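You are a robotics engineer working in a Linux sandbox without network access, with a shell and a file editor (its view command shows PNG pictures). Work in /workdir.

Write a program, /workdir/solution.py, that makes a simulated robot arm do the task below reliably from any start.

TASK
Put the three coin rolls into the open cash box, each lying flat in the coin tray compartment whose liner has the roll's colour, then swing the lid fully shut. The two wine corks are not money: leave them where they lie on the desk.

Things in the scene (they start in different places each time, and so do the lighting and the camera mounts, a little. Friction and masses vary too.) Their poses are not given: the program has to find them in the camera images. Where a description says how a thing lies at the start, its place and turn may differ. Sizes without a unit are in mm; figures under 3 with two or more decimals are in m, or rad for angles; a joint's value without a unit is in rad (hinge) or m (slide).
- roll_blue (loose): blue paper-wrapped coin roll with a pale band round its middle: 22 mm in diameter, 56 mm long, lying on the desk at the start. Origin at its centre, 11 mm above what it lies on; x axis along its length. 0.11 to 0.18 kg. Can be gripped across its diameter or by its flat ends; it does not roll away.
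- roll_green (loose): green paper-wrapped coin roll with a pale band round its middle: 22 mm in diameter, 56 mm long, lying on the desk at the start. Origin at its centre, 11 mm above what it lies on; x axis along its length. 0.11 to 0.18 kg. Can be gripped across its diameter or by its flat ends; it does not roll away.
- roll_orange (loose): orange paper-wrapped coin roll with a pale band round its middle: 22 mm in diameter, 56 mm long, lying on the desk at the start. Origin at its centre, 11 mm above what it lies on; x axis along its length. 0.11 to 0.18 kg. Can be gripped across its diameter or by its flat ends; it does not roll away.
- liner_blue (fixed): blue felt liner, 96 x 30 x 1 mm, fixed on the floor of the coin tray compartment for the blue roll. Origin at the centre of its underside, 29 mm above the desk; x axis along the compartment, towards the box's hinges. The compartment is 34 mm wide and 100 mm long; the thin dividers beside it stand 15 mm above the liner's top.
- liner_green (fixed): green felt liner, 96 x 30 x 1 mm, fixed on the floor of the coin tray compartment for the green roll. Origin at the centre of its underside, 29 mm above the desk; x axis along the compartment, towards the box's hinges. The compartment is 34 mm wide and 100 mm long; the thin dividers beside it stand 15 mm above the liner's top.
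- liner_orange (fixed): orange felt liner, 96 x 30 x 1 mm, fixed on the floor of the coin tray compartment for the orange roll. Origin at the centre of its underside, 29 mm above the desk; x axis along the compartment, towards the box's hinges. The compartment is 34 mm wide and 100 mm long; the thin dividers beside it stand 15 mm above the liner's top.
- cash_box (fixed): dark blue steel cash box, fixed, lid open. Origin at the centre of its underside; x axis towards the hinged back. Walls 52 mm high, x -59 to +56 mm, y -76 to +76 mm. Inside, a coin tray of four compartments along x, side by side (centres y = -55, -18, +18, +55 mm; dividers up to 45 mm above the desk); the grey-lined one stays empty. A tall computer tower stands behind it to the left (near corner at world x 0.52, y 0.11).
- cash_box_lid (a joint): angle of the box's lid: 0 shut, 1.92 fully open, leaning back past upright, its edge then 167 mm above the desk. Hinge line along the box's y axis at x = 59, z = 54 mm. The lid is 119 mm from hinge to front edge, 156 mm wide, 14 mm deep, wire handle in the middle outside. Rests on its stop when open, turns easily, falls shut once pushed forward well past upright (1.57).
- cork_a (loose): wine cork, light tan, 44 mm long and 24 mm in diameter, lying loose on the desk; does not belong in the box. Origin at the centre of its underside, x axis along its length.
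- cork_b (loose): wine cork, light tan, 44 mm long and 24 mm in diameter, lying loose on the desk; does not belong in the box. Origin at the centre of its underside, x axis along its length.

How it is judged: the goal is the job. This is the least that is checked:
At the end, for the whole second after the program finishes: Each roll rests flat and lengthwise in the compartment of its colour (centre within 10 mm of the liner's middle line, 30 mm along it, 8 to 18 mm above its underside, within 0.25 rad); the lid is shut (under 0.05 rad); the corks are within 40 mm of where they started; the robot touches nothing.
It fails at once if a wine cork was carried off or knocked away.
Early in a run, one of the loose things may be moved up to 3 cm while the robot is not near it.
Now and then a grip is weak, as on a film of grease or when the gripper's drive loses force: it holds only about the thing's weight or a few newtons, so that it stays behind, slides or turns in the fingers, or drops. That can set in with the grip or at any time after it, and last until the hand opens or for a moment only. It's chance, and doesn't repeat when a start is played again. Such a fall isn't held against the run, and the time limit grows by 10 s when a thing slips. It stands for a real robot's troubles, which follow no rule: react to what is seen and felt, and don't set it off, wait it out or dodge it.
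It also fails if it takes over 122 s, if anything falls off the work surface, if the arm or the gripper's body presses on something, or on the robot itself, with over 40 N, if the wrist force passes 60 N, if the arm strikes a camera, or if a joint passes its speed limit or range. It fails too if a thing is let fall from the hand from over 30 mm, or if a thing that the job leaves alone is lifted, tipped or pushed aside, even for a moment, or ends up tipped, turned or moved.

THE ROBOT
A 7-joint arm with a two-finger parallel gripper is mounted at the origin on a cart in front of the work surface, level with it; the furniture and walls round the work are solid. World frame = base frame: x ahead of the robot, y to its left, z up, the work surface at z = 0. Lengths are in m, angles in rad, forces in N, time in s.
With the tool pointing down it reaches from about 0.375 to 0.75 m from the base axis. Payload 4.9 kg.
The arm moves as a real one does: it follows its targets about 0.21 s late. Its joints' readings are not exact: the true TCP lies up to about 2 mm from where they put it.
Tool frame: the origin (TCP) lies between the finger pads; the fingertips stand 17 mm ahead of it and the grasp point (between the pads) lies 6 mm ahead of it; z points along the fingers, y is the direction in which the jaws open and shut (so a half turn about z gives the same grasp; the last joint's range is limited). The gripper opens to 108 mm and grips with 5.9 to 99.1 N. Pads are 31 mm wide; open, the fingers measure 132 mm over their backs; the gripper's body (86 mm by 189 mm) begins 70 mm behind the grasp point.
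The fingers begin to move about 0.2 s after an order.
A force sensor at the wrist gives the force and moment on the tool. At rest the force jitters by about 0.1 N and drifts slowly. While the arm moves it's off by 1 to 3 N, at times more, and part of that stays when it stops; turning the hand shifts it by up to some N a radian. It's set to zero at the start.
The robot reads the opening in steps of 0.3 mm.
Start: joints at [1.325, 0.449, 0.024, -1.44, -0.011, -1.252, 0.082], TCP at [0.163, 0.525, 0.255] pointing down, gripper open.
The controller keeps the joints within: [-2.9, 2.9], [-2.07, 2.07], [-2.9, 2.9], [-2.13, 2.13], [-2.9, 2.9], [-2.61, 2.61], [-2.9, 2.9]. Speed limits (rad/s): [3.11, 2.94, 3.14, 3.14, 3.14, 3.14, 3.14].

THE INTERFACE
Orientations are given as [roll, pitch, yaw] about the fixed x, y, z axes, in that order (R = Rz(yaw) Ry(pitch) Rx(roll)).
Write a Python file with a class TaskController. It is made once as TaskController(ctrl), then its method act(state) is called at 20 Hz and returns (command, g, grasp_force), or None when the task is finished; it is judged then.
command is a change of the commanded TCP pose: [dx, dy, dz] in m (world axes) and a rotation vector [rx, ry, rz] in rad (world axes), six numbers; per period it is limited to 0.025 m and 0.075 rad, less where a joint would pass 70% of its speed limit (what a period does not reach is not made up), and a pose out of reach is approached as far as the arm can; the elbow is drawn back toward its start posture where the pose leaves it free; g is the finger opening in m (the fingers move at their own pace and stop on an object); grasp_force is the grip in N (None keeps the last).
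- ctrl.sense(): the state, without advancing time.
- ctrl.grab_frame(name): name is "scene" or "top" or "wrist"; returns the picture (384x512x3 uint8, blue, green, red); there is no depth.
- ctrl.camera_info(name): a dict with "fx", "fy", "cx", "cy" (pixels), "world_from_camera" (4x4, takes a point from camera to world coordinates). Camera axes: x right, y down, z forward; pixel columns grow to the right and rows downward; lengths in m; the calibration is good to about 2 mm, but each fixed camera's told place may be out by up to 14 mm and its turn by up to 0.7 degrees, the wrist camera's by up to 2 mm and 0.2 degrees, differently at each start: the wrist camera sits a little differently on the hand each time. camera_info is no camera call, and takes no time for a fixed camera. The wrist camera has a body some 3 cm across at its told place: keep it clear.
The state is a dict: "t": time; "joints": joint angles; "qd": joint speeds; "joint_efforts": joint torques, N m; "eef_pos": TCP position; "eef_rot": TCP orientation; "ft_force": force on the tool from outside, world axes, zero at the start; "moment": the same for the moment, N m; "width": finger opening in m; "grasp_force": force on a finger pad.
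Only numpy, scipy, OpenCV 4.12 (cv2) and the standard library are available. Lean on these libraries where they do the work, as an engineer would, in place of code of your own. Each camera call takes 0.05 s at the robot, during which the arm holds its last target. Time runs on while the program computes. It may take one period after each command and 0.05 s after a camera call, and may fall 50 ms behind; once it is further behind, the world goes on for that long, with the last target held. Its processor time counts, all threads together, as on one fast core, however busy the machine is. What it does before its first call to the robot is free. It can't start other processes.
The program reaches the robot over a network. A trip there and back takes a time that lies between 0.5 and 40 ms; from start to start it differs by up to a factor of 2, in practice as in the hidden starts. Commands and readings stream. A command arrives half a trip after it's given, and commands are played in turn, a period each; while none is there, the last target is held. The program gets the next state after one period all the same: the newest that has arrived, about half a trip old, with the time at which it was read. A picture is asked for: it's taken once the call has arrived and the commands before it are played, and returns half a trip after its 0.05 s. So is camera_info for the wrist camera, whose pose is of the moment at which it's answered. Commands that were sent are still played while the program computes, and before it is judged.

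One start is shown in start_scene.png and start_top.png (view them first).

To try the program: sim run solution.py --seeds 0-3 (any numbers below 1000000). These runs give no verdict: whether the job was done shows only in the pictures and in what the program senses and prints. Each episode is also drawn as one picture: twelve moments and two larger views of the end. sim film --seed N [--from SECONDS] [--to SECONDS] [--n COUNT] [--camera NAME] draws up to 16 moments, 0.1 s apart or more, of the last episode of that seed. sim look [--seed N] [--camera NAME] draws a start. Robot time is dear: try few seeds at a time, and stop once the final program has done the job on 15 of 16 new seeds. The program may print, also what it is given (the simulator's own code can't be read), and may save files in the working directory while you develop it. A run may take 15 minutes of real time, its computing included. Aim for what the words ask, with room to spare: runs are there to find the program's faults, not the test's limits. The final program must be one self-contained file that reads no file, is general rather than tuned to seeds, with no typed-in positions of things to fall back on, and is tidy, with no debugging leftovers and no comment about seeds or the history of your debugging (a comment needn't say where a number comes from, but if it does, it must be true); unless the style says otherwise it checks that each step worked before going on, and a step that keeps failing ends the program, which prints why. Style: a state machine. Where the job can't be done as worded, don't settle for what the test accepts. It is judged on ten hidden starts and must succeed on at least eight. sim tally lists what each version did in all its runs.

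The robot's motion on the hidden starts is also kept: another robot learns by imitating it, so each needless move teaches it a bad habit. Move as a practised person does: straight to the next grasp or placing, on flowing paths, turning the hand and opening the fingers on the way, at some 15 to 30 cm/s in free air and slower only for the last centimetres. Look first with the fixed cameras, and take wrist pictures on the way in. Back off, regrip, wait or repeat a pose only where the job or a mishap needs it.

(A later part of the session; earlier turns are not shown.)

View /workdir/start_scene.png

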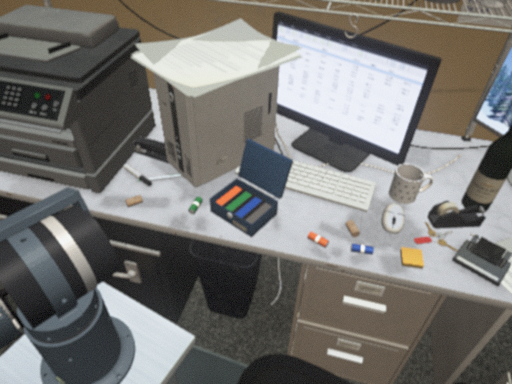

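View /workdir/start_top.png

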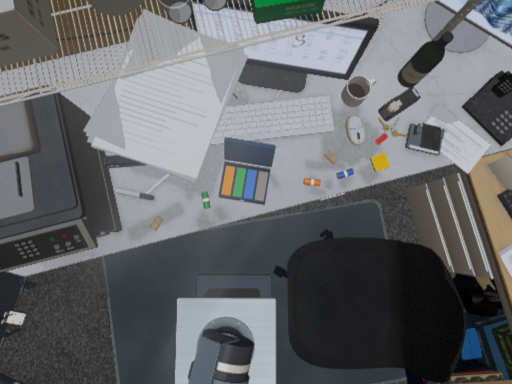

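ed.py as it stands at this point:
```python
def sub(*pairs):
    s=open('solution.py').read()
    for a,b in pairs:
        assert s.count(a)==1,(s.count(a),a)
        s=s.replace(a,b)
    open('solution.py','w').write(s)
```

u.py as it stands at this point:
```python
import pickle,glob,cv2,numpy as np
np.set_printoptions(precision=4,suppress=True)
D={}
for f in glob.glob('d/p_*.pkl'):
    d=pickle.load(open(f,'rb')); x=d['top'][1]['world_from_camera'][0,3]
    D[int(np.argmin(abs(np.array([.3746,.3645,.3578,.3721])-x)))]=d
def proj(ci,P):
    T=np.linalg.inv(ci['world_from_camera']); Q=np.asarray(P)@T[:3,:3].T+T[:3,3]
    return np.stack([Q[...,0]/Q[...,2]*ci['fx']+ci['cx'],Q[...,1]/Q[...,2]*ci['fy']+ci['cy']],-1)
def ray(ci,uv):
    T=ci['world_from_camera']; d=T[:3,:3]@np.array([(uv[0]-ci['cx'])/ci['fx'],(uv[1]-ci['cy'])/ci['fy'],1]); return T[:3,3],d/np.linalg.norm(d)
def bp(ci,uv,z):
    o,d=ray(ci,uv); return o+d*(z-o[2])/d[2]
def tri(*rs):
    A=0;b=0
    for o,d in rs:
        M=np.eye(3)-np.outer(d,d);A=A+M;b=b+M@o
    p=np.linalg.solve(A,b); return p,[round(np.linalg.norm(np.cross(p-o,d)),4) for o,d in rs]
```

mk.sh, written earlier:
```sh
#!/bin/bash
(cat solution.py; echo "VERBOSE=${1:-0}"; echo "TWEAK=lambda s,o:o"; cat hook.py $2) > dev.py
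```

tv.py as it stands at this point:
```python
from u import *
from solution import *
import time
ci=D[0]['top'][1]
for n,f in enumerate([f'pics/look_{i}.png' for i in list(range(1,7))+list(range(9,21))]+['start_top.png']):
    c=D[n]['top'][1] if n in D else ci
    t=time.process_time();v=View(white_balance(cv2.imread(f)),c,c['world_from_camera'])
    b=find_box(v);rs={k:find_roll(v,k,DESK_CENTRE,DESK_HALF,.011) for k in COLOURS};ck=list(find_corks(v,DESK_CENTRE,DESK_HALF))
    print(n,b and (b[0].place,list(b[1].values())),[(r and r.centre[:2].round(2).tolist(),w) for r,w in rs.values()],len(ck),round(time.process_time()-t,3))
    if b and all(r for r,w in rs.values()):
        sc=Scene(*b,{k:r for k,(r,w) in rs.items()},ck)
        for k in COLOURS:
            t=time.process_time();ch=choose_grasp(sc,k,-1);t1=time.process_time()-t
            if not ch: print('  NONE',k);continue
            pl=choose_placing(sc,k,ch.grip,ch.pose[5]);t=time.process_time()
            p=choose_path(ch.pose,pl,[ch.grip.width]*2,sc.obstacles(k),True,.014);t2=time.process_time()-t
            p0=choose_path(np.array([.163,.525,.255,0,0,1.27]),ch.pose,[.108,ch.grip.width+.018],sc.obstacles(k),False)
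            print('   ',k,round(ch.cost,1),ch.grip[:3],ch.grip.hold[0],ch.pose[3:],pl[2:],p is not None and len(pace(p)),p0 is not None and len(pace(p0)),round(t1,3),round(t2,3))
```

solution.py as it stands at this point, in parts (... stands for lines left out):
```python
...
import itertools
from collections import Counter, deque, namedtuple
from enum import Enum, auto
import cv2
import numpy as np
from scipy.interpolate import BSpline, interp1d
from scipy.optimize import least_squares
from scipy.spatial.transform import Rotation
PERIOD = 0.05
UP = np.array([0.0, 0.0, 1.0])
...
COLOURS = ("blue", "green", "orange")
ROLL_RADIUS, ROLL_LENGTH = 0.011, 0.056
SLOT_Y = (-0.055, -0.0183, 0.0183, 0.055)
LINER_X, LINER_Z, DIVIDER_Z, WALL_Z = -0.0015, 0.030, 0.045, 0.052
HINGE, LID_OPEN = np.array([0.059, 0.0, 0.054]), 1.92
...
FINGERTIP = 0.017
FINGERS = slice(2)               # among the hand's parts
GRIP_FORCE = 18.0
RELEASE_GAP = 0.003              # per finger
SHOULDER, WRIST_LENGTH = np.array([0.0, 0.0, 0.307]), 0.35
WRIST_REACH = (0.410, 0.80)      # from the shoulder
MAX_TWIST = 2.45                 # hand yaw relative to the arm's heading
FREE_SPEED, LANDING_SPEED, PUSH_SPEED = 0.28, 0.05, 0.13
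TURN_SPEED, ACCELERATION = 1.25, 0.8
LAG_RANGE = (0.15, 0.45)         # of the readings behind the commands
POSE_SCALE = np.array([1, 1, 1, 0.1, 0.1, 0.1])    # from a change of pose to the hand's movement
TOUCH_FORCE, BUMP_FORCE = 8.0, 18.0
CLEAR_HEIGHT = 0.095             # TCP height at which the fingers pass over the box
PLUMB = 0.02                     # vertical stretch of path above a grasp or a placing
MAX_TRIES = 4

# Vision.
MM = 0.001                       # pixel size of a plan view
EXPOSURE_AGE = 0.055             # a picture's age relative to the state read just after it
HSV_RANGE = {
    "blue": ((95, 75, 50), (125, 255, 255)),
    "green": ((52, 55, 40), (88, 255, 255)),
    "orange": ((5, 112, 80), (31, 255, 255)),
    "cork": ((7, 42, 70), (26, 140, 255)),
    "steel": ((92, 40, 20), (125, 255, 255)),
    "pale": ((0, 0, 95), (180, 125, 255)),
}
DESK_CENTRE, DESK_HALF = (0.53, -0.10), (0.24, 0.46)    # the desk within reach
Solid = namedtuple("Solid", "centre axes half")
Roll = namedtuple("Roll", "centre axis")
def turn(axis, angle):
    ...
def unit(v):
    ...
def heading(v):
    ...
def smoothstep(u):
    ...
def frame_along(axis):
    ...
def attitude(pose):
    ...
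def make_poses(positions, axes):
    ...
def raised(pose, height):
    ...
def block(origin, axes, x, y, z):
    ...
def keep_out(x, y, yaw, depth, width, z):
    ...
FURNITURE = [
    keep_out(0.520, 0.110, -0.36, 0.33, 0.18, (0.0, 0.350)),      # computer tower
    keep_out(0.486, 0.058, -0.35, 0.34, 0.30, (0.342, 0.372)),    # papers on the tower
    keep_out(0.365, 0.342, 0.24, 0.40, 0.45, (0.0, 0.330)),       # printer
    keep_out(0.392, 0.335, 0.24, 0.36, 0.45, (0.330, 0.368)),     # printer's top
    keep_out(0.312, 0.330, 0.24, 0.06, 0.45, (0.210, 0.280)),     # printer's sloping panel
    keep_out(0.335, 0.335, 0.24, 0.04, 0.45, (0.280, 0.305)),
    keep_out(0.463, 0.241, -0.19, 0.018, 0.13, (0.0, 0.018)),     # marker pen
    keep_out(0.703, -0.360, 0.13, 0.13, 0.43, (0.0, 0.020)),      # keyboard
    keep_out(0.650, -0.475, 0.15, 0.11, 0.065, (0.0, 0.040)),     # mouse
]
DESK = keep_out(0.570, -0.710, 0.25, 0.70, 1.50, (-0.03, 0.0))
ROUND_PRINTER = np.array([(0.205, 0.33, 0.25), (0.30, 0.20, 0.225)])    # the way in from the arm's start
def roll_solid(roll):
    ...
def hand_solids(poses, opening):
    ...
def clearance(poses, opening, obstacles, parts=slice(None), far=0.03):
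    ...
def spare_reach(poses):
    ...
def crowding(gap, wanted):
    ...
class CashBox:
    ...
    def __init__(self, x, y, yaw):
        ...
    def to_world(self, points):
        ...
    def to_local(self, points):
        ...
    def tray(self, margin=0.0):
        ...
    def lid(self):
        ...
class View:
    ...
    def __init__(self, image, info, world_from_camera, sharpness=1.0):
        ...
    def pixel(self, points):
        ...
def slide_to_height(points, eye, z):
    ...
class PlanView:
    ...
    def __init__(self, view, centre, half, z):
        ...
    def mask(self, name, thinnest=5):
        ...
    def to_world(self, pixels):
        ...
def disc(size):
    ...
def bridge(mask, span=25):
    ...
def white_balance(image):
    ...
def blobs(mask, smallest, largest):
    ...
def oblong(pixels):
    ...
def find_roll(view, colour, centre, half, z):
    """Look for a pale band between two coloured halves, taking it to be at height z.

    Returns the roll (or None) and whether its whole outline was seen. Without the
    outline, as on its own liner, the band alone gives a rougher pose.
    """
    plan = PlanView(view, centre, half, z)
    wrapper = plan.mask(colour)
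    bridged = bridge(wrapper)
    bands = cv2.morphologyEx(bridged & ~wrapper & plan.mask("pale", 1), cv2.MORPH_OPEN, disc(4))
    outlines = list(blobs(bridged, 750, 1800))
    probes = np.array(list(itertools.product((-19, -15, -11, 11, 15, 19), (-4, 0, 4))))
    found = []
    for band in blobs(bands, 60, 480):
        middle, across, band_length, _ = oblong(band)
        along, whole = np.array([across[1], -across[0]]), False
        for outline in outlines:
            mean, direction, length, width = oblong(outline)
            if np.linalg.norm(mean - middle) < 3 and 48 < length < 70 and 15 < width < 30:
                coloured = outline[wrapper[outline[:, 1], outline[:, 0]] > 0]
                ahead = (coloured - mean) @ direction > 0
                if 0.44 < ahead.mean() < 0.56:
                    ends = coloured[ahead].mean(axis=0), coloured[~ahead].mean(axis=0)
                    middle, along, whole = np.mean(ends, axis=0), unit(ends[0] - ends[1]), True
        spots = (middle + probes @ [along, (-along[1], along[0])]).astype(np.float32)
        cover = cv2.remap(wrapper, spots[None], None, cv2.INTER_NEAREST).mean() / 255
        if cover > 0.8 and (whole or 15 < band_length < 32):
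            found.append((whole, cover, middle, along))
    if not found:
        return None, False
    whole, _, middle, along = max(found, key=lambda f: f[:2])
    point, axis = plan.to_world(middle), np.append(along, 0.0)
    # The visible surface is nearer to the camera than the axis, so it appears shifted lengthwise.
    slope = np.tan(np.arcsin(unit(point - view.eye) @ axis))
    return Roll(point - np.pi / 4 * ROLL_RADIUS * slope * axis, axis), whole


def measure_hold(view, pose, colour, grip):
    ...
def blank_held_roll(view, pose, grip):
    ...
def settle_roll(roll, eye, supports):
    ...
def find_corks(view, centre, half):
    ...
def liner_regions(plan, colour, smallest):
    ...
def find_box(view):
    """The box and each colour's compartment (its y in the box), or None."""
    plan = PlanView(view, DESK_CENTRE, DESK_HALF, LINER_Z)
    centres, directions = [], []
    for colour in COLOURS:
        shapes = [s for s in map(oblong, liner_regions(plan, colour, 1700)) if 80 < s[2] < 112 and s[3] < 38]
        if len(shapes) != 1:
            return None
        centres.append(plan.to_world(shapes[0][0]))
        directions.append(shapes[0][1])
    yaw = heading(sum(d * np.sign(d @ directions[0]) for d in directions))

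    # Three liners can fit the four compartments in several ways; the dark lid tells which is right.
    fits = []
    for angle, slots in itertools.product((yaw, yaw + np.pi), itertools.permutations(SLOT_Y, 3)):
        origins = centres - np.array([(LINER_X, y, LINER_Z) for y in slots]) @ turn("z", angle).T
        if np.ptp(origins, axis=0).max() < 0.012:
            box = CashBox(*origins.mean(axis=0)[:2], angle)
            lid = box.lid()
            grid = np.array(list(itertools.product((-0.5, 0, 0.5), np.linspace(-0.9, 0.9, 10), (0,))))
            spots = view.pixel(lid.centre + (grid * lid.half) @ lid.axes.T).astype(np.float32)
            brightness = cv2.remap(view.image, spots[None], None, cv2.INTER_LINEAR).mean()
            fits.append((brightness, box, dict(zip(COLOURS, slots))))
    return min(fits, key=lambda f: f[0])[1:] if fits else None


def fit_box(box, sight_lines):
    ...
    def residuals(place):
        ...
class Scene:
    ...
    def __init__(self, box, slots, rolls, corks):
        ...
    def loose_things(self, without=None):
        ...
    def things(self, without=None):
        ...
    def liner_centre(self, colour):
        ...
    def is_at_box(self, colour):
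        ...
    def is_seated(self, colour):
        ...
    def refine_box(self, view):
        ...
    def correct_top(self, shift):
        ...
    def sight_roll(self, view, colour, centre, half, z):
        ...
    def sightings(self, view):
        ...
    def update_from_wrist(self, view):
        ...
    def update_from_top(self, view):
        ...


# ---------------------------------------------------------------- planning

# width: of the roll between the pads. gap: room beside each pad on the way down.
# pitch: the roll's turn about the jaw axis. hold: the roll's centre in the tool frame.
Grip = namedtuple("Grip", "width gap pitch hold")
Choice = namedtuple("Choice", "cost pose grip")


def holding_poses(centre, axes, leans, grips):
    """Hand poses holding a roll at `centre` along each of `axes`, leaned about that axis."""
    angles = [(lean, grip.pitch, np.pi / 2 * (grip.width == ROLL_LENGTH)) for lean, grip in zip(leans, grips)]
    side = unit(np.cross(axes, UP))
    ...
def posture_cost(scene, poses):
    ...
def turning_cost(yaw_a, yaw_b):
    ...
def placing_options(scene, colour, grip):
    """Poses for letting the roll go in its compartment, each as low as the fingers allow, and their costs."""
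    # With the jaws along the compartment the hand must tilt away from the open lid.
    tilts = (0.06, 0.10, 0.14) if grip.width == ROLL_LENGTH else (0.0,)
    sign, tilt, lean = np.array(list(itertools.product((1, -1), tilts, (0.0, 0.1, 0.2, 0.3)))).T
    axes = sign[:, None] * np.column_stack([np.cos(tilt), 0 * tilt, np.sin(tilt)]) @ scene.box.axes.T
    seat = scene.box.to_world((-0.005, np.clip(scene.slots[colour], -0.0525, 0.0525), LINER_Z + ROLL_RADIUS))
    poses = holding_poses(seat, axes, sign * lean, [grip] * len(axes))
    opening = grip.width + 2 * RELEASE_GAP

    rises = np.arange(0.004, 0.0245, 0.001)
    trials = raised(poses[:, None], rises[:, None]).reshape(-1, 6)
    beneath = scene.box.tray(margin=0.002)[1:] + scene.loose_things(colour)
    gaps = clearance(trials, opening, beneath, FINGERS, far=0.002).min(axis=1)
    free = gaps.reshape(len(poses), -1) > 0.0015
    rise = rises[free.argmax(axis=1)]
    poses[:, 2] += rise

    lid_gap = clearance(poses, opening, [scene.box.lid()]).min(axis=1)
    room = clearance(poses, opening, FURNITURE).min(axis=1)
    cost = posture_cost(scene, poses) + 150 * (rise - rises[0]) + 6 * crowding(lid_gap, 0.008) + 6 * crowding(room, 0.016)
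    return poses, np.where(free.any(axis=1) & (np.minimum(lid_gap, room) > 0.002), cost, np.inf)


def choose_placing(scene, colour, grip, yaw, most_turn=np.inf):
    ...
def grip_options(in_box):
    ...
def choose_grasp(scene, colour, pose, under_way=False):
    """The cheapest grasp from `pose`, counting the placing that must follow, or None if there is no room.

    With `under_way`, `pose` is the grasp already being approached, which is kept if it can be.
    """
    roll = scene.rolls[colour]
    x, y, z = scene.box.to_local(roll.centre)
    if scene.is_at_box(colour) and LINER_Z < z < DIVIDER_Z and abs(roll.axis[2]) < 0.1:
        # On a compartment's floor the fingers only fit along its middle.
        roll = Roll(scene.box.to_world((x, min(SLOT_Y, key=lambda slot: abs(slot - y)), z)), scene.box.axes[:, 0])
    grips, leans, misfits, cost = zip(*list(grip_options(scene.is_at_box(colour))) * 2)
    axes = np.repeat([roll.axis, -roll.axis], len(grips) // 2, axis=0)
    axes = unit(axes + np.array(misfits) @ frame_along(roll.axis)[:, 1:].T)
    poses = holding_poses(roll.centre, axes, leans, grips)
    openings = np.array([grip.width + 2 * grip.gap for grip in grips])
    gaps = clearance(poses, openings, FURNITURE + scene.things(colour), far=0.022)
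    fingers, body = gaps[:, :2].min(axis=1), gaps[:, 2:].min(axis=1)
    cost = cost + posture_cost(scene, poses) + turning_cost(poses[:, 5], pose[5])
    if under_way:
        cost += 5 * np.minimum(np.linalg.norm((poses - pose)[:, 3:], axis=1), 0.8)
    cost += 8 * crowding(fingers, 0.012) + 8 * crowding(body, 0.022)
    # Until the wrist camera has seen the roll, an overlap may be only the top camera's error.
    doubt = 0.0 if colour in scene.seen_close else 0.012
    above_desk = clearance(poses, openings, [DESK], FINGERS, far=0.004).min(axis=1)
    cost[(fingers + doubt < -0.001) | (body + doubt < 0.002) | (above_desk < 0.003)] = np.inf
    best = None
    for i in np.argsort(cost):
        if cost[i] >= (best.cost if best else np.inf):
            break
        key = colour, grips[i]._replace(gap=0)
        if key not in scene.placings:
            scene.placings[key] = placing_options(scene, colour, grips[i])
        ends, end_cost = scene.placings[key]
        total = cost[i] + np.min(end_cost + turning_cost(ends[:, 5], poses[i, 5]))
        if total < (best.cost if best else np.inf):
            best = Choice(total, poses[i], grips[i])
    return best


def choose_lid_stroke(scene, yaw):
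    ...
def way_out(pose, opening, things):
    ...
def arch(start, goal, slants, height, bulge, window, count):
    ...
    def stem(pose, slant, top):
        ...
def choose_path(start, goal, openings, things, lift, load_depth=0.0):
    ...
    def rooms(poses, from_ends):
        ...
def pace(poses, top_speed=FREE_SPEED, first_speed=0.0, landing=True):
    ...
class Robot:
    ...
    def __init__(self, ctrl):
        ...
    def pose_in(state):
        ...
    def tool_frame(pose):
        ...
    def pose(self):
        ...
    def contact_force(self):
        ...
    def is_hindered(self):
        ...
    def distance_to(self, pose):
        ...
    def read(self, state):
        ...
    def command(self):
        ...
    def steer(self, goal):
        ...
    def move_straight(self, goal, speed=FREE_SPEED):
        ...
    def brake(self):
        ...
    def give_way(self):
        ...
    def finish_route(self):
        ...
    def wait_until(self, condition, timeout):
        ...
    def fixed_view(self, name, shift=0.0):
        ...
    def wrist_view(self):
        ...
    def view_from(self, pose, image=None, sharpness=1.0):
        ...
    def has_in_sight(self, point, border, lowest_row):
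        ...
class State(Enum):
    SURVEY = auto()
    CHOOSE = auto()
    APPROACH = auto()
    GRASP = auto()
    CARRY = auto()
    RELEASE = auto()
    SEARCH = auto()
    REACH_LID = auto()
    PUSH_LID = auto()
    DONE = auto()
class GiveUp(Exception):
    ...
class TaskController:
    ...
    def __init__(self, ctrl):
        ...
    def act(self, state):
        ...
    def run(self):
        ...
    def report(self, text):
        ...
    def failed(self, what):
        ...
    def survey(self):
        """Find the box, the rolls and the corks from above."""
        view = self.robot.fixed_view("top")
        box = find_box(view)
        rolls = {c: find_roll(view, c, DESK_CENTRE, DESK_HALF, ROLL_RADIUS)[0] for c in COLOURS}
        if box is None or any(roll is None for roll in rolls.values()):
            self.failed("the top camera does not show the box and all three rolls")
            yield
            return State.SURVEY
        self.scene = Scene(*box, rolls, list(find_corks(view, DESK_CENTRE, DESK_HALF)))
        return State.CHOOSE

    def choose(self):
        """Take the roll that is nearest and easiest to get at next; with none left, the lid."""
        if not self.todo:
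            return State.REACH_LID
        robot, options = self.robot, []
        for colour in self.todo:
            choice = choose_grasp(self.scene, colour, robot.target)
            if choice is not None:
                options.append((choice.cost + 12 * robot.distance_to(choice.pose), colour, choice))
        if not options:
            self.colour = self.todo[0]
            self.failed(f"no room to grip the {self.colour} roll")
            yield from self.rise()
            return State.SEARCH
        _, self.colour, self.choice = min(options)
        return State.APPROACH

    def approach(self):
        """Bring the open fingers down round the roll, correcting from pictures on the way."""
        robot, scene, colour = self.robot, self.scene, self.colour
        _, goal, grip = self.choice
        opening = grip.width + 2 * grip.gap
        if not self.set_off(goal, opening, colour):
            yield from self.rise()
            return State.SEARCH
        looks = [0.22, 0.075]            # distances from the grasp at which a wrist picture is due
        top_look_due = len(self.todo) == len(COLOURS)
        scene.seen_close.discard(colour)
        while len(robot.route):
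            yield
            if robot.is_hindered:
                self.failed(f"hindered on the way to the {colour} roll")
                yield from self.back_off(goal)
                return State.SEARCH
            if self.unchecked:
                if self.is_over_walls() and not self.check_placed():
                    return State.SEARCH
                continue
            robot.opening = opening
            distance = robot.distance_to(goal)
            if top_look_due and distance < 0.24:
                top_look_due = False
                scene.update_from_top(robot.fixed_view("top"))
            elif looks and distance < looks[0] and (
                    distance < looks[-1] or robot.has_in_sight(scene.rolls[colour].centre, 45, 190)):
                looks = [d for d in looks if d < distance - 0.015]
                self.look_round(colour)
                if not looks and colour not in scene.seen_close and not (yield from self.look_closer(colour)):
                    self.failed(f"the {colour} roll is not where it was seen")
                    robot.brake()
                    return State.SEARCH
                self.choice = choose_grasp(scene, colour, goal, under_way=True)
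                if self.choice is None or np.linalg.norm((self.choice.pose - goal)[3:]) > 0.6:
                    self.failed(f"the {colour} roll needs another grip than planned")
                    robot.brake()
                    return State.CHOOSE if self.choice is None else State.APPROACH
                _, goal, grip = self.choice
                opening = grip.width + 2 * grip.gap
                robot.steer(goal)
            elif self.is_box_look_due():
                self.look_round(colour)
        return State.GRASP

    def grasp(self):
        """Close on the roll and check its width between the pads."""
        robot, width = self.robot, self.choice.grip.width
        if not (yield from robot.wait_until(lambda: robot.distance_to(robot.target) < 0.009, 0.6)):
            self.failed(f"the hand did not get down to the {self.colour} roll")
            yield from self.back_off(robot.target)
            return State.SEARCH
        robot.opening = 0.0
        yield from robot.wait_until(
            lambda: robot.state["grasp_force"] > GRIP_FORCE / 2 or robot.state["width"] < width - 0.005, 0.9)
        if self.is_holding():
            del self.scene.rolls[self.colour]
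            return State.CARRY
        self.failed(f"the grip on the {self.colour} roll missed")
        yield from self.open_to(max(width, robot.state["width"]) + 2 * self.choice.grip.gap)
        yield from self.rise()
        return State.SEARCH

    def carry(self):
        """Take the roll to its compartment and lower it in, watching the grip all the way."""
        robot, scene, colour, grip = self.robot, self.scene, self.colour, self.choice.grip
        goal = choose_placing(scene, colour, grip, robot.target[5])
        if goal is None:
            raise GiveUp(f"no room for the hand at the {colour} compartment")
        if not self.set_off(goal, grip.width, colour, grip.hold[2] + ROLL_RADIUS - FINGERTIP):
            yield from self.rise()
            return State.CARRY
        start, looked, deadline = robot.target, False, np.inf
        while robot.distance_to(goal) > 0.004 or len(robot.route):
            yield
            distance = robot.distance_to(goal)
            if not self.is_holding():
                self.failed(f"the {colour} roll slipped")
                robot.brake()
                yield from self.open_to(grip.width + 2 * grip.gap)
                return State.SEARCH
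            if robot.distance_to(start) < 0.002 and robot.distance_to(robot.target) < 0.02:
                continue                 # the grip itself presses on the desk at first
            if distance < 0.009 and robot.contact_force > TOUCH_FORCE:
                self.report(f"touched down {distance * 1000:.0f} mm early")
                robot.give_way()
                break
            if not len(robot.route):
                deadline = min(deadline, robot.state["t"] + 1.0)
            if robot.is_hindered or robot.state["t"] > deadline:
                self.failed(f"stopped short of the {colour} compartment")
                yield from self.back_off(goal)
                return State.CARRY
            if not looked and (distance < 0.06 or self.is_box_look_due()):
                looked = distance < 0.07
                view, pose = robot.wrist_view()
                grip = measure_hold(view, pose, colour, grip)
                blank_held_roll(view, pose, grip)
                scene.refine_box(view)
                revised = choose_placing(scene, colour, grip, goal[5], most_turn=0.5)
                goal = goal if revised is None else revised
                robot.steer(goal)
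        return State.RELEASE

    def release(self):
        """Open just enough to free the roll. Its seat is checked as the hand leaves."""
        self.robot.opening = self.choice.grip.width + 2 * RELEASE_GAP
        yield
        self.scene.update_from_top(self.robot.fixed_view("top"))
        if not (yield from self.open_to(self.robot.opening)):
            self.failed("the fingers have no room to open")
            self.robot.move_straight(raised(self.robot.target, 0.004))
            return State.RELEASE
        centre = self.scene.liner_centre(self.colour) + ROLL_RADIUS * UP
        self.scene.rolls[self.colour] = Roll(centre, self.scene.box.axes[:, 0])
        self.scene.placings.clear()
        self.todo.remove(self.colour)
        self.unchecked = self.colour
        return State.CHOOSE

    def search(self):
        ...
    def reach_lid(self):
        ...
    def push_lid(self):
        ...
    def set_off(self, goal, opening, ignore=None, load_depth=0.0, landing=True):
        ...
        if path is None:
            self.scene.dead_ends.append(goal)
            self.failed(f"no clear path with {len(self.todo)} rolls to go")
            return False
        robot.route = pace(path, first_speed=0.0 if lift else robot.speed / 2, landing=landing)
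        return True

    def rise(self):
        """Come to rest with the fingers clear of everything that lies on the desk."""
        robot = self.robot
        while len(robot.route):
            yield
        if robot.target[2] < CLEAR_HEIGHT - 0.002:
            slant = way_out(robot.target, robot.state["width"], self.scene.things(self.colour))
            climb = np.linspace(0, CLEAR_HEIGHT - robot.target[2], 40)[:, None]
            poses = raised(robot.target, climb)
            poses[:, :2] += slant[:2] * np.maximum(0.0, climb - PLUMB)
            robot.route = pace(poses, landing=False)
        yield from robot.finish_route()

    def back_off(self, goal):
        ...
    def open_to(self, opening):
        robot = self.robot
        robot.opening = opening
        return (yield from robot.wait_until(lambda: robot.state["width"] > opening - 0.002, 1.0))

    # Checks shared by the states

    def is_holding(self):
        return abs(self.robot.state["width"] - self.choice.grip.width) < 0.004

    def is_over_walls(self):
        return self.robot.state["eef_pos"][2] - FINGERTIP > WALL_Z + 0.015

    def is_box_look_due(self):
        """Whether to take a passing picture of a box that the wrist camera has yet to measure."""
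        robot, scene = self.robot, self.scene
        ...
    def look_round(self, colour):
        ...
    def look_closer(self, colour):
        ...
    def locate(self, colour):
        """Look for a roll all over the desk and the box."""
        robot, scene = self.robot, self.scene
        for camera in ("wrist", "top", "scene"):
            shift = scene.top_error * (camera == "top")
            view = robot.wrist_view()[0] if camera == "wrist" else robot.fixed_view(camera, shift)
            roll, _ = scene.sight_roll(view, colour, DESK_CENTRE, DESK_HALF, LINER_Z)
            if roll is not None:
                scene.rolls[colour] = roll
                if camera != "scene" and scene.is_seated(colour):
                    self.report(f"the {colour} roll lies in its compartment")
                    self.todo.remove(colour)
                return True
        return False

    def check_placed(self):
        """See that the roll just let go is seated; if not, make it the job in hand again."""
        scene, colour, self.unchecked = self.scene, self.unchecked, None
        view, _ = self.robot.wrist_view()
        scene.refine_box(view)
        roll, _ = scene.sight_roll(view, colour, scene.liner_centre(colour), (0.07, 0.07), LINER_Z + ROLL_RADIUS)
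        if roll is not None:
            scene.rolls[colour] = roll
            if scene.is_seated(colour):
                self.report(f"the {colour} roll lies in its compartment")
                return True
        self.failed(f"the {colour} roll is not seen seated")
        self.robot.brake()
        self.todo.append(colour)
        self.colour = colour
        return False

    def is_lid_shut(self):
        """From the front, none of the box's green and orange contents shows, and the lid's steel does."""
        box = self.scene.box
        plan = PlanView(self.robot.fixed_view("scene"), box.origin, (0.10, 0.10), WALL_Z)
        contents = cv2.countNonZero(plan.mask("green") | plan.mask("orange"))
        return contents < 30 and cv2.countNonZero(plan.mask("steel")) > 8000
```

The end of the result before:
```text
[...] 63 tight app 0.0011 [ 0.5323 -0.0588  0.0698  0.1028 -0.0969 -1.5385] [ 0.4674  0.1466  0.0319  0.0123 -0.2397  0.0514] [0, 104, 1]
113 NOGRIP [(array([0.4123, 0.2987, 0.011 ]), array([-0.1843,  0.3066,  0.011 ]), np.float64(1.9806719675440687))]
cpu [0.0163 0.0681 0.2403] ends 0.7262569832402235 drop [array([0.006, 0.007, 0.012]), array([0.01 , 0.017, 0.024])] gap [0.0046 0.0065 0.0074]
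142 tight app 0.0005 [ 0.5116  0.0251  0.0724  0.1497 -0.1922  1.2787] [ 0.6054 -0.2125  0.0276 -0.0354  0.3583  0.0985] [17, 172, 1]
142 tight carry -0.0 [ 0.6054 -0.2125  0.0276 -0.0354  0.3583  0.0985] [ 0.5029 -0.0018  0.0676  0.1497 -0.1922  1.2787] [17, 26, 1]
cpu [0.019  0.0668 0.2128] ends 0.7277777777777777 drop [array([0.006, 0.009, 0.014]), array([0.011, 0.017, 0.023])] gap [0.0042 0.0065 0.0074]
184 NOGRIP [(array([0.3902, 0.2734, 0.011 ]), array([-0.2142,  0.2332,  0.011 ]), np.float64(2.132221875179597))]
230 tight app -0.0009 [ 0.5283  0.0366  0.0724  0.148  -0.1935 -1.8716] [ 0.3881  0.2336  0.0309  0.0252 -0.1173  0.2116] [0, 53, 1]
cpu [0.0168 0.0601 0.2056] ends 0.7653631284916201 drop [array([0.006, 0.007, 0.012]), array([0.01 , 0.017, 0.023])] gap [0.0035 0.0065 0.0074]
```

```bash
cd /workdir; python3 - <<'E'
from ed import sub
s=open('solution.py').read()
i=s.index('            if top_look_due and distance');j=s.index('    def grasp(')
s=s[:i]+'''            if top_look_due and distance < 0.24:
                top_look_due = False
                scene.update_from_top(robot.fixed_view("top"))
                continue
            in_sight = robot.has_in_sight(scene.rolls[colour].centre, 45, 190)
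            if looks and distance < looks[0 if in_sight else -1]:
                looks = [d for d in looks if d < distance - 0.015]
            elif not (looks and self.is_box_look_due()):
                continue
            self.look_round(colour)
            if not looks and colour not in scene.seen_close and not (yield from self.look_closer(colour)):
                self.failed(f"the {colour} roll is not where it was seen")
                robot.brake()
                return State.SEARCH
            if self.tick_off(colour):
                robot.brake()
                return State.CHOOSE
            if not self.revise_approach():
                robot.brake()
                return State.SEARCH
        return State.GRASP

'''+s[j:]
open('solution.py','w').write(s)
sub(('''        _, goal, grip = self.choice
        opening = grip.width + 2 * grip.gap
        if not self.set_off(goal, opening, colour):
            yield from self.rise()
''','''        if not self.set_off(self.choice.pose, self.choice.opening, colour):
'''),
('''roll")
                yield from self.back_off(goal)''','''roll")
                yield from self.back_off(self.choice.pose)'''),
('''            robot.opening = opening
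            distance = robot.distance_to(goal)
''','''            robot.opening = self.choice.opening
            distance = robot.distance_to(self.choice.pose)
'''),
('"cost pose grip"','"cost pose grip opening"'),("Choice(total, poses[i], grips[i])","Choice(total, poses[i], grips[i], openings[i])"),
("self.open_to(grip.width + 2 * grip.gap)","self.open_to(self.choice.opening)"),
("    def rise(self):",'''    def revise_approach(self):
        """Fit the grasp and the route to what has just been seen; False if there is no way."""
        robot, old = self.robot, self.choice.pose
        choice = choose_grasp(self.scene, self.colour, old, under_way=True)
        if choice is None:
            self.failed(f"no room to grip the {self.colour} roll")
            return False
        self.choice = choice
        if np.linalg.norm((choice.pose - old)[3:]) < 0.6:
            robot.steer(choice.pose)
            gap = clearance(robot.route, choice.opening, FURNITURE + self.scene.things(self.colour)).min(axis=1)
            if gap.min() > min(0.005, gap[-1] - 0.003) and spare_reach(robot.route).min() > 0:
                return True
        return self.set_off(choice.pose, choice.opening, self.colour)

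    def rise(self):'''),
('''            if not self.is_holding():
                self.failed(f"the {colour} roll slipped")''','''            if not (self.is_holding() or self.is_pinching()):
                self.failed(f"the {colour} roll slipped")'''),
("    def is_over_walls(",'''    def is_pinching(self):
        """Whether anything is between the pads, even a roll that has shifted."""
        return self.robot.state["grasp_force"] > 3.0 and self.robot.state["width"] > 0.008

    def is_over_walls('''),
("self.robot.opening = self.choice.grip.width + 2 * RELEASE_GAP","self.robot.opening = max(self.choice.grip.width, self.robot.state[\"width\"] - 0.002) + 2 * RELEASE_GAP"),
('''                if camera != "scene" and scene.is_seated(colour):
                    self.report(f"the {colour} roll lies in its compartment")
                    self.todo.remove(colour)
''','''                scene.seen_close.discard(colour)
                if camera != "scene":    # too slanted a view to tell a seated roll
                    self.tick_off(colour)
'''),
("    def check_placed(",'''    def tick_off(self, colour):
        """Count a roll as done if it has just been seen seated in its compartment."""
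        seated = self.scene.is_seated(colour)
        if seated:
            self.report(f"the {colour} roll lies in its compartment")
            self.todo = [c for c in self.todo if c != colour]
        return seated

    def check_placed('''),
('''            if scene.is_seated(colour):
                self.report(f"the {colour} roll lies in its compartment")
                return True''','''            if self.tick_off(colour):
                return True'''),
('''roll")
            yield from self.rise()
            return State.SEARCH
        _, self.colour''','''roll")
            yield
            return State.SEARCH
        _, self.colour'''),
('''grip.gap)
        yield from self.rise()
''','''grip.gap)
'''),
(" + 6 * crowding(lid_gap, 0.008) + 6","\n    cost += 6 * crowding(lid_gap, 0.008) + 6"),
('''        contents = cv2.countNonZero(plan.mask("green") | plan.mask("orange"))
        return contents < 30 and cv2.countNonZero(plan.mask("steel")) > 8000
''','''        steel = plan.mask("steel")
        contents = (plan.mask("green") | plan.mask("orange")) & cv2.dilate(steel, disc(15))
        return cv2.countNonZero(contents) < 30 and cv2.countNonZero(steel) > 6000
'''),
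)
E
cp solution.py d/s.py; for s in $(seq 20 59); do sim look --seed $s --camera top; done | sed 's/picture: //' > d/looks.txt
python3 - <<'E'
from u import *
from solution import *
c=D[0]['top'][1]
for n,f in enumerate(open('d/looks.txt').read().split()):
    v=View(white_balance(cv2.imread(f)),c,c['world_from_camera'])
    b=find_box(v);rs=[find_roll(v,k,DESK_CENTRE,DESK_HALF,.011) for k in COLOURS];ck=list(find_corks(v,DESK_CENTRE,DESK_HALF))
    if not b or not all(w for r,w in rs) or len(ck)!=2 or np.cos(b[0].place[2])<.9: print(n+20,f,b,rs,len(ck))
for f in glob.glob('d/r_*.pkl'):
    L,P,C,TC,(place,slots)=pickle.load(open(f,'rb'));o=[]
    for p in [p for p in P if p[6]=='push_lid'][-4:]:
        pl=PlanView(View(p[3],C['scene'],C['scene']['world_from_camera']),place,(.1,.1),.052);st=pl.mask('steel');o.append((cv2.countNonZero((pl.mask('green')|pl.mask('orange'))&cv2.dilate(st,disc(15))),cv2.countNonZero(st)))
    print(f,o)
E
```

```text
41 /workdir/pics/look_42.png (<solution.CashBox object at 0x7fcd0af14dd0>, {'blue': -0.055, 'green': 0.0183, 'orange': -0.0183}) [(None, False), (Roll(centre=array([ 0.6203, -0.2603,  0.011 ]), axis=array([-0.5923,  0.8057,  0.    ])), True), (Roll(centre=array([0.3887, 0.2804, 0.011 ]), axis=array([-0.4776,  0.8786,  0.    ])), True)] 2
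d/r_81925.pkl [(339, 19840), (513, 22272), (297, 24816), (0, 26271)]
d/r_55497.pkl [(765, 18157), (878, 23612), (0, 26467), (0, 26497)]
d/r_57607.pkl [(569, 14473), (294, 21112), (0, 24246), (0, 24287)]
d/r_73042.pkl [(704, 17600), (427, 22763), (0, 25780), (0, 25790)]
d/r_80663.pkl []
d/r_47892.pkl [(575, 13696), (374, 20160), (0, 24611), (0, 24585)]
d/r_66563.pkl [(633, 16852), (451, 21890), (0, 26680), (0, 26733)]
d/r_52951.pkl [(346, 17394), (438, 20652), (349, 23189), (0, 24673)]
d/r_23657.pkl [(561, 17709), (770, 20749), (776, 22979), (0, 24604)]
d/r_55660.pkl [(292, 18037), (403, 21543), (388, 24048), (0, 25112)]
d/r_55682.pkl [(452, 15990), (448, 22583), (0, 25137), (0, 25156)]
d/r_53301.pkl [(644, 16068), (531, 18897), (0, 23856), (0, 23827)]
```

```bash
cd /workdir; python3 - <<'E'
from u import *
from solution import *
c=D[0]['top'][1]
v=View(white_balance(cv2.imread('pics/look_42.png')),c,c['world_from_camera']);p=PlanView(v,(.57,-.15),(.17,.25),.011);m=p.mask('blue')
g=lambda m:cv2.cvtColor(m,cv2.COLOR_GRAY2BGR)
cv2.imwrite('a.png',cv2.resize(np.hstack([cv2.cvtColor(p.hsv,cv2.COLOR_HSV2BGR),g(m),g(bridge(m))]),None,fx=1.6,fy=1.6))
E
```

View /workdir/a.png

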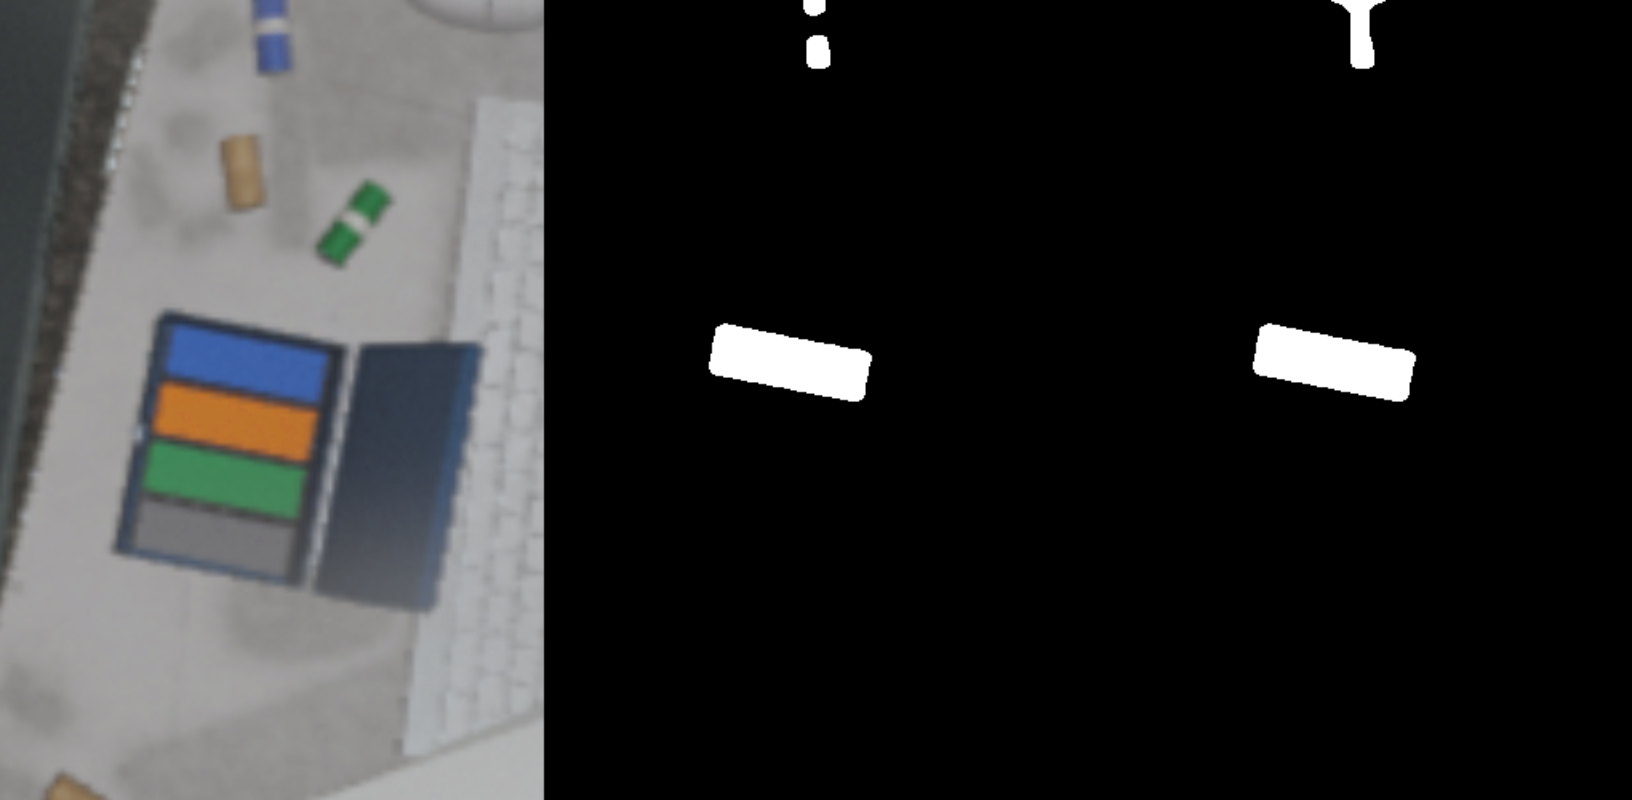

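```bash
cd /workdir; python3 - <<'E'
from ed import sub
sub(("((95, 75, 50)","((95, 62, 50)"),("((52, 55, 40)","((52, 48, 40)"),("blobs(bridged, 750, 1800)","blobs(bridged, 520, 1800)"),("48 < length < 70 and 15 < width < 30","45 < length < 70 and 10 < width < 30"),
("(-4, 0, 4)","(-3, 0, 3)"),("cover > 0.8 and (whole or 15 < band_length < 32)","cover > 0.6 if whole else cover > 0.8 and 15 < band_length < 32"),
("in several ways; the dark lid tells which is right.","in several ways; the dark lid and front tell which."),
("            spots = view.pixel(lid.centre + (grid * lid.half) @ lid.axes.T).astype(np.float32)\n","            front = box.to_world(np.linspace((-0.056, -0.07, DIVIDER_Z), (-0.056, 0.07, DIVIDER_Z), 30))\n            spots = view.pixel(np.vstack([lid.centre + (grid * lid.half) @ lid.axes.T, front])).astype(np.float32)\n"),
('''        rolls = {c: find_roll(view, c, DESK_CENTRE, DESK_HALF, ROLL_RADIUS)[0] for c in COLOURS}
''','''        on_desk = DESK_CENTRE, DESK_HALF, ROLL_RADIUS
        rolls = {c: find_roll(view, c, *on_desk)[0] or find_roll(self.robot.fixed_view("scene"), c, *on_desk)[0]
                 for c in COLOURS}
'''),("the top camera does not show","the fixed cameras do not show"))
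E
python3 - <<'E'
import os;os.chdir('/workdir')
from u import *
from solution import *
import importlib.util as iu
sp=iu.spec_from_file_location('o','d/s.py');o=iu.module_from_spec(sp);sp.loader.exec_module(o)
c=D[0]['top'][1]
for n,f in enumerate(open('d/looks.txt').read().split()+[f'pics/look_{i}.png' for i in [*range(1,7),*range(9,21)]]+['start_top.png']):
  for g,h in ((1,0),(.75,0),(.85,35),(1.25,0)):
    v=View(white_balance(cv2.convertScaleAbs(cv2.imread(f),alpha=g,beta=h)),c,c['world_from_camera'])
    if g==1: ref=o.find_box(v)[1]
    b=find_box(v);rs=[find_roll(v,k,DESK_CENTRE,DESK_HALF,.011) for k in COLOURS];ck=list(find_corks(v,DESK_CENTRE,DESK_HALF))
    if not b or not all(w for r,w in rs) or len(ck)!=2 or b[1]!=ref: print(n+20,g,b and b[1]==ref,[(r is not None,w) for r,w in rs],len(ck))
E
cd /workdir; ./mk.sh 0; sim run dev.py --seeds 3,7,8,41
```

```text
20 0.85 True [(True, True), (True, True), (True, True)] 3
seed 3: ran (24.92 s, 0.11 s of it while the program computed)
  peaks (forces smoothed over 0.04 s; joint_speed as a share of its limit): {'wrist_N': 7.16, 'joint_speed': 0.38}
  printed:
    id 80663
      3.3 [grasp] orange c3.8 [ 0.4206  0.0731  0.031   0.     -0.      1.0594] (0.056, 0.005, 0.0) (0.0, 0, 0.02)
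      6.0 [release] [-0.0072 -0.0533  0.0776] [ 0.0032 -0.099   1.6063] w0.0558 F0.6
      6.7 s  the orange roll lies in its compartment
      8.3 [grasp] green c1.9 [ 0.5916 -0.2738  0.031   0.     -0.      1.3434] (0.056, 0.008, 0.0) (0.0, 0, 0.02)
      9.1 s  the green roll slipped
      9.9 [search] 
     11.0 [grasp] green c1.9 [ 0.5886 -0.2733  0.031   0.     -0.      1.3445] (0.056, 0.008, 0.0) (0.0, 0, 0.02)
     13.8 [release] [-0.0073  0.0499  0.0724] [ 0.1039 -0.0947  1.6142] w0.0555 F0.6
     14.5 s  the green roll lies in its compartment
     16.6 [grasp] blue c2.5 [ 0.537  -0.1816  0.031   0.     -0.      0.0864] (0.056, 0.008, 0.0) (0.0, 0, 0.02)
     19.3 [release] [-0.0073 -0.0218  0.0725] [ 0.1043 -0.0943  1.6169] w0.0558 F0.7
     20.0 s  the blue roll lies in its compartment
     23.6 s  done: the rolls are in their compartments and the lid is shut
    max stray 0.0047 force 7.9 q4 -2.00 q7 1.92
seed 7: ran (25.77 s, 0.23 s of it while the program computed)
  peaks (forces smoothed over 0.04 s; joint_speed as a share of its limit): {'wrist_N': 5.72, 'joint_speed': 0.35}
  printed:
    id 55682
      4.6 [grasp] green c1.9 [ 0.5326 -0.2639  0.031   0.     -0.      1.1191] (0.056, 0.008, 0.0) (0.0, 0, 0.02)
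      7.1 [release] [-0.007  -0.0213  0.0723] [ 0.0818 -0.1145  1.4038] w0.0558 F0.5
      7.8 s  the green roll lies in its compartment
     10.1 [grasp] blue c2.6 [ 0.6123 -0.3379  0.031   0.     -0.     -0.1658] (0.056, 0.008, 0.0) (0.0, 0, 0.02)
     13.2 [release] [-0.0071  0.0493  0.0736] [ 0.0817 -0.1146  1.4043] w0.0558 F1.0
     14.1 s  the blue roll lies in its compartment
     16.3 [grasp] orange c15.1 [ 0.4784  0.1976  0.0239  0.0824 -0.0567  2.5386] (0.022, 0.011, 0) (-0.014, 0, 0.013)
     20.2 [release] [ 0.009  -0.0522  0.0736] [ 0.0002  0.0005 -0.1683] w0.0220 F1.1
     20.9 s  the orange roll lies in its compartment
     24.4 s  done: the rolls are in their compartments and the lid is shut
    max stray 0.0051 force 9.7 q4 -2.11 q7 2.08
seed 8: ran (22.5 s, 0.26 s of it while the program computed)
  peaks (forces smoothed over 0.04 s; joint_speed as a share of its limit): {'wrist_N': 8.12, 'joint_speed': 0.45}
  printed:
    id 57607
      3.3 [grasp] green c2.7 [ 0.4123  0.2382  0.0309  0.0913 -0.0779  0.8646] (0.056, 0.008, 0.0) (0.0, 0, 0.02)
      6.2 [release] [-0.0067  0.052   0.0718] [ 0.0173 -0.0983  1.7435] w0.0558 F0.9
      7.0 s  the green roll lies in its compartment
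      9.0 [grasp] blue c2.1 [ 0.4515  0.1493  0.0309 -0.0549 -0.1067  2.6666] (0.056, 0.008, 0.0) (0.0, 0, 0.02)
     12.1 [release] [-0.0067 -0.0198  0.0718] [ 0.0172 -0.0986  1.7397] w0.0558 F0.6
     12.8 s  the blue roll lies in its compartment
     14.5 [grasp] orange c5.4 [ 0.6202 -0.2589  0.0239 -0.0236 -0.0972  1.3325] (0.022, 0.008, 0) (0.0, 0, 0.013)
     17.0 [release] [-0.0051 -0.0527  0.0735] [0.0002 0.0008 0.1666] w0.0229 F0.1
     17.7 s  the orange roll lies in its compartment
     21.1 s  done: the rolls are in their compartments and the lid is shut
    max stray 0.0046 force 8.8 q4 -2.08 q7 2.39
seed 41: ran (22.72 s, 0.1 s of it while the program computed)
  peaks (forces smoothed over 0.04 s; joint_speed as a share of its limit): {'wrist_N': 12.27, 'joint_speed': 0.43}
  printed:
    id 37160
      3.4 [grasp] orange c6.0 [ 0.3882  0.2627  0.0239  0.0487 -0.0873 -1.062 ] (0.022, 0.008, 0) (0.0, 0, 0.013)
      6.8 [release] [-0.0054 -0.0182  0.0665] [0.     0.0003 0.1886] w0.0226 F1.0
      7.5 s  the orange roll lies in its compartment
      9.3 [grasp] blue c1.8 [ 0.5751 -0.3975  0.031   0.     -0.     -0.074 ] (0.056, 0.008, 0.0) (0.0, 0, 0.02)
     12.1 [release] [-0.0072 -0.0532  0.0706] [ 0.0185 -0.0975 -1.3877] w0.0558 F0.4
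     12.8 s  the blue roll lies in its compartment
     14.6 [grasp] green c4.9 [ 0.6445 -0.2829  0.029   0.1427 -0.1929 -2.5046] (0.056, 0.008, 0.0) (-0.006, 0, 0.02)
     17.2 [release] [-0.0072  0.009   0.0707] [ 0.0183 -0.0969 -1.3874] w0.0558 F1.0
     17.9 s  the green roll lies in its compartment
     21.4 s  done: the rolls are in their compartments and the lid is shut
    max stray 0.0048 force 13.4 q4 -1.98 q7 1.88
seed 3 drawn, picture: /workdir/pics/film_25_3.png
seed 7 drawn, picture: /workdir/pics/film_25_7.png
seed 8 drawn, picture: /workdir/pics/film_25_8.png
seed 41 drawn, picture: /workdir/pics/film_25_41.png
4 run
```

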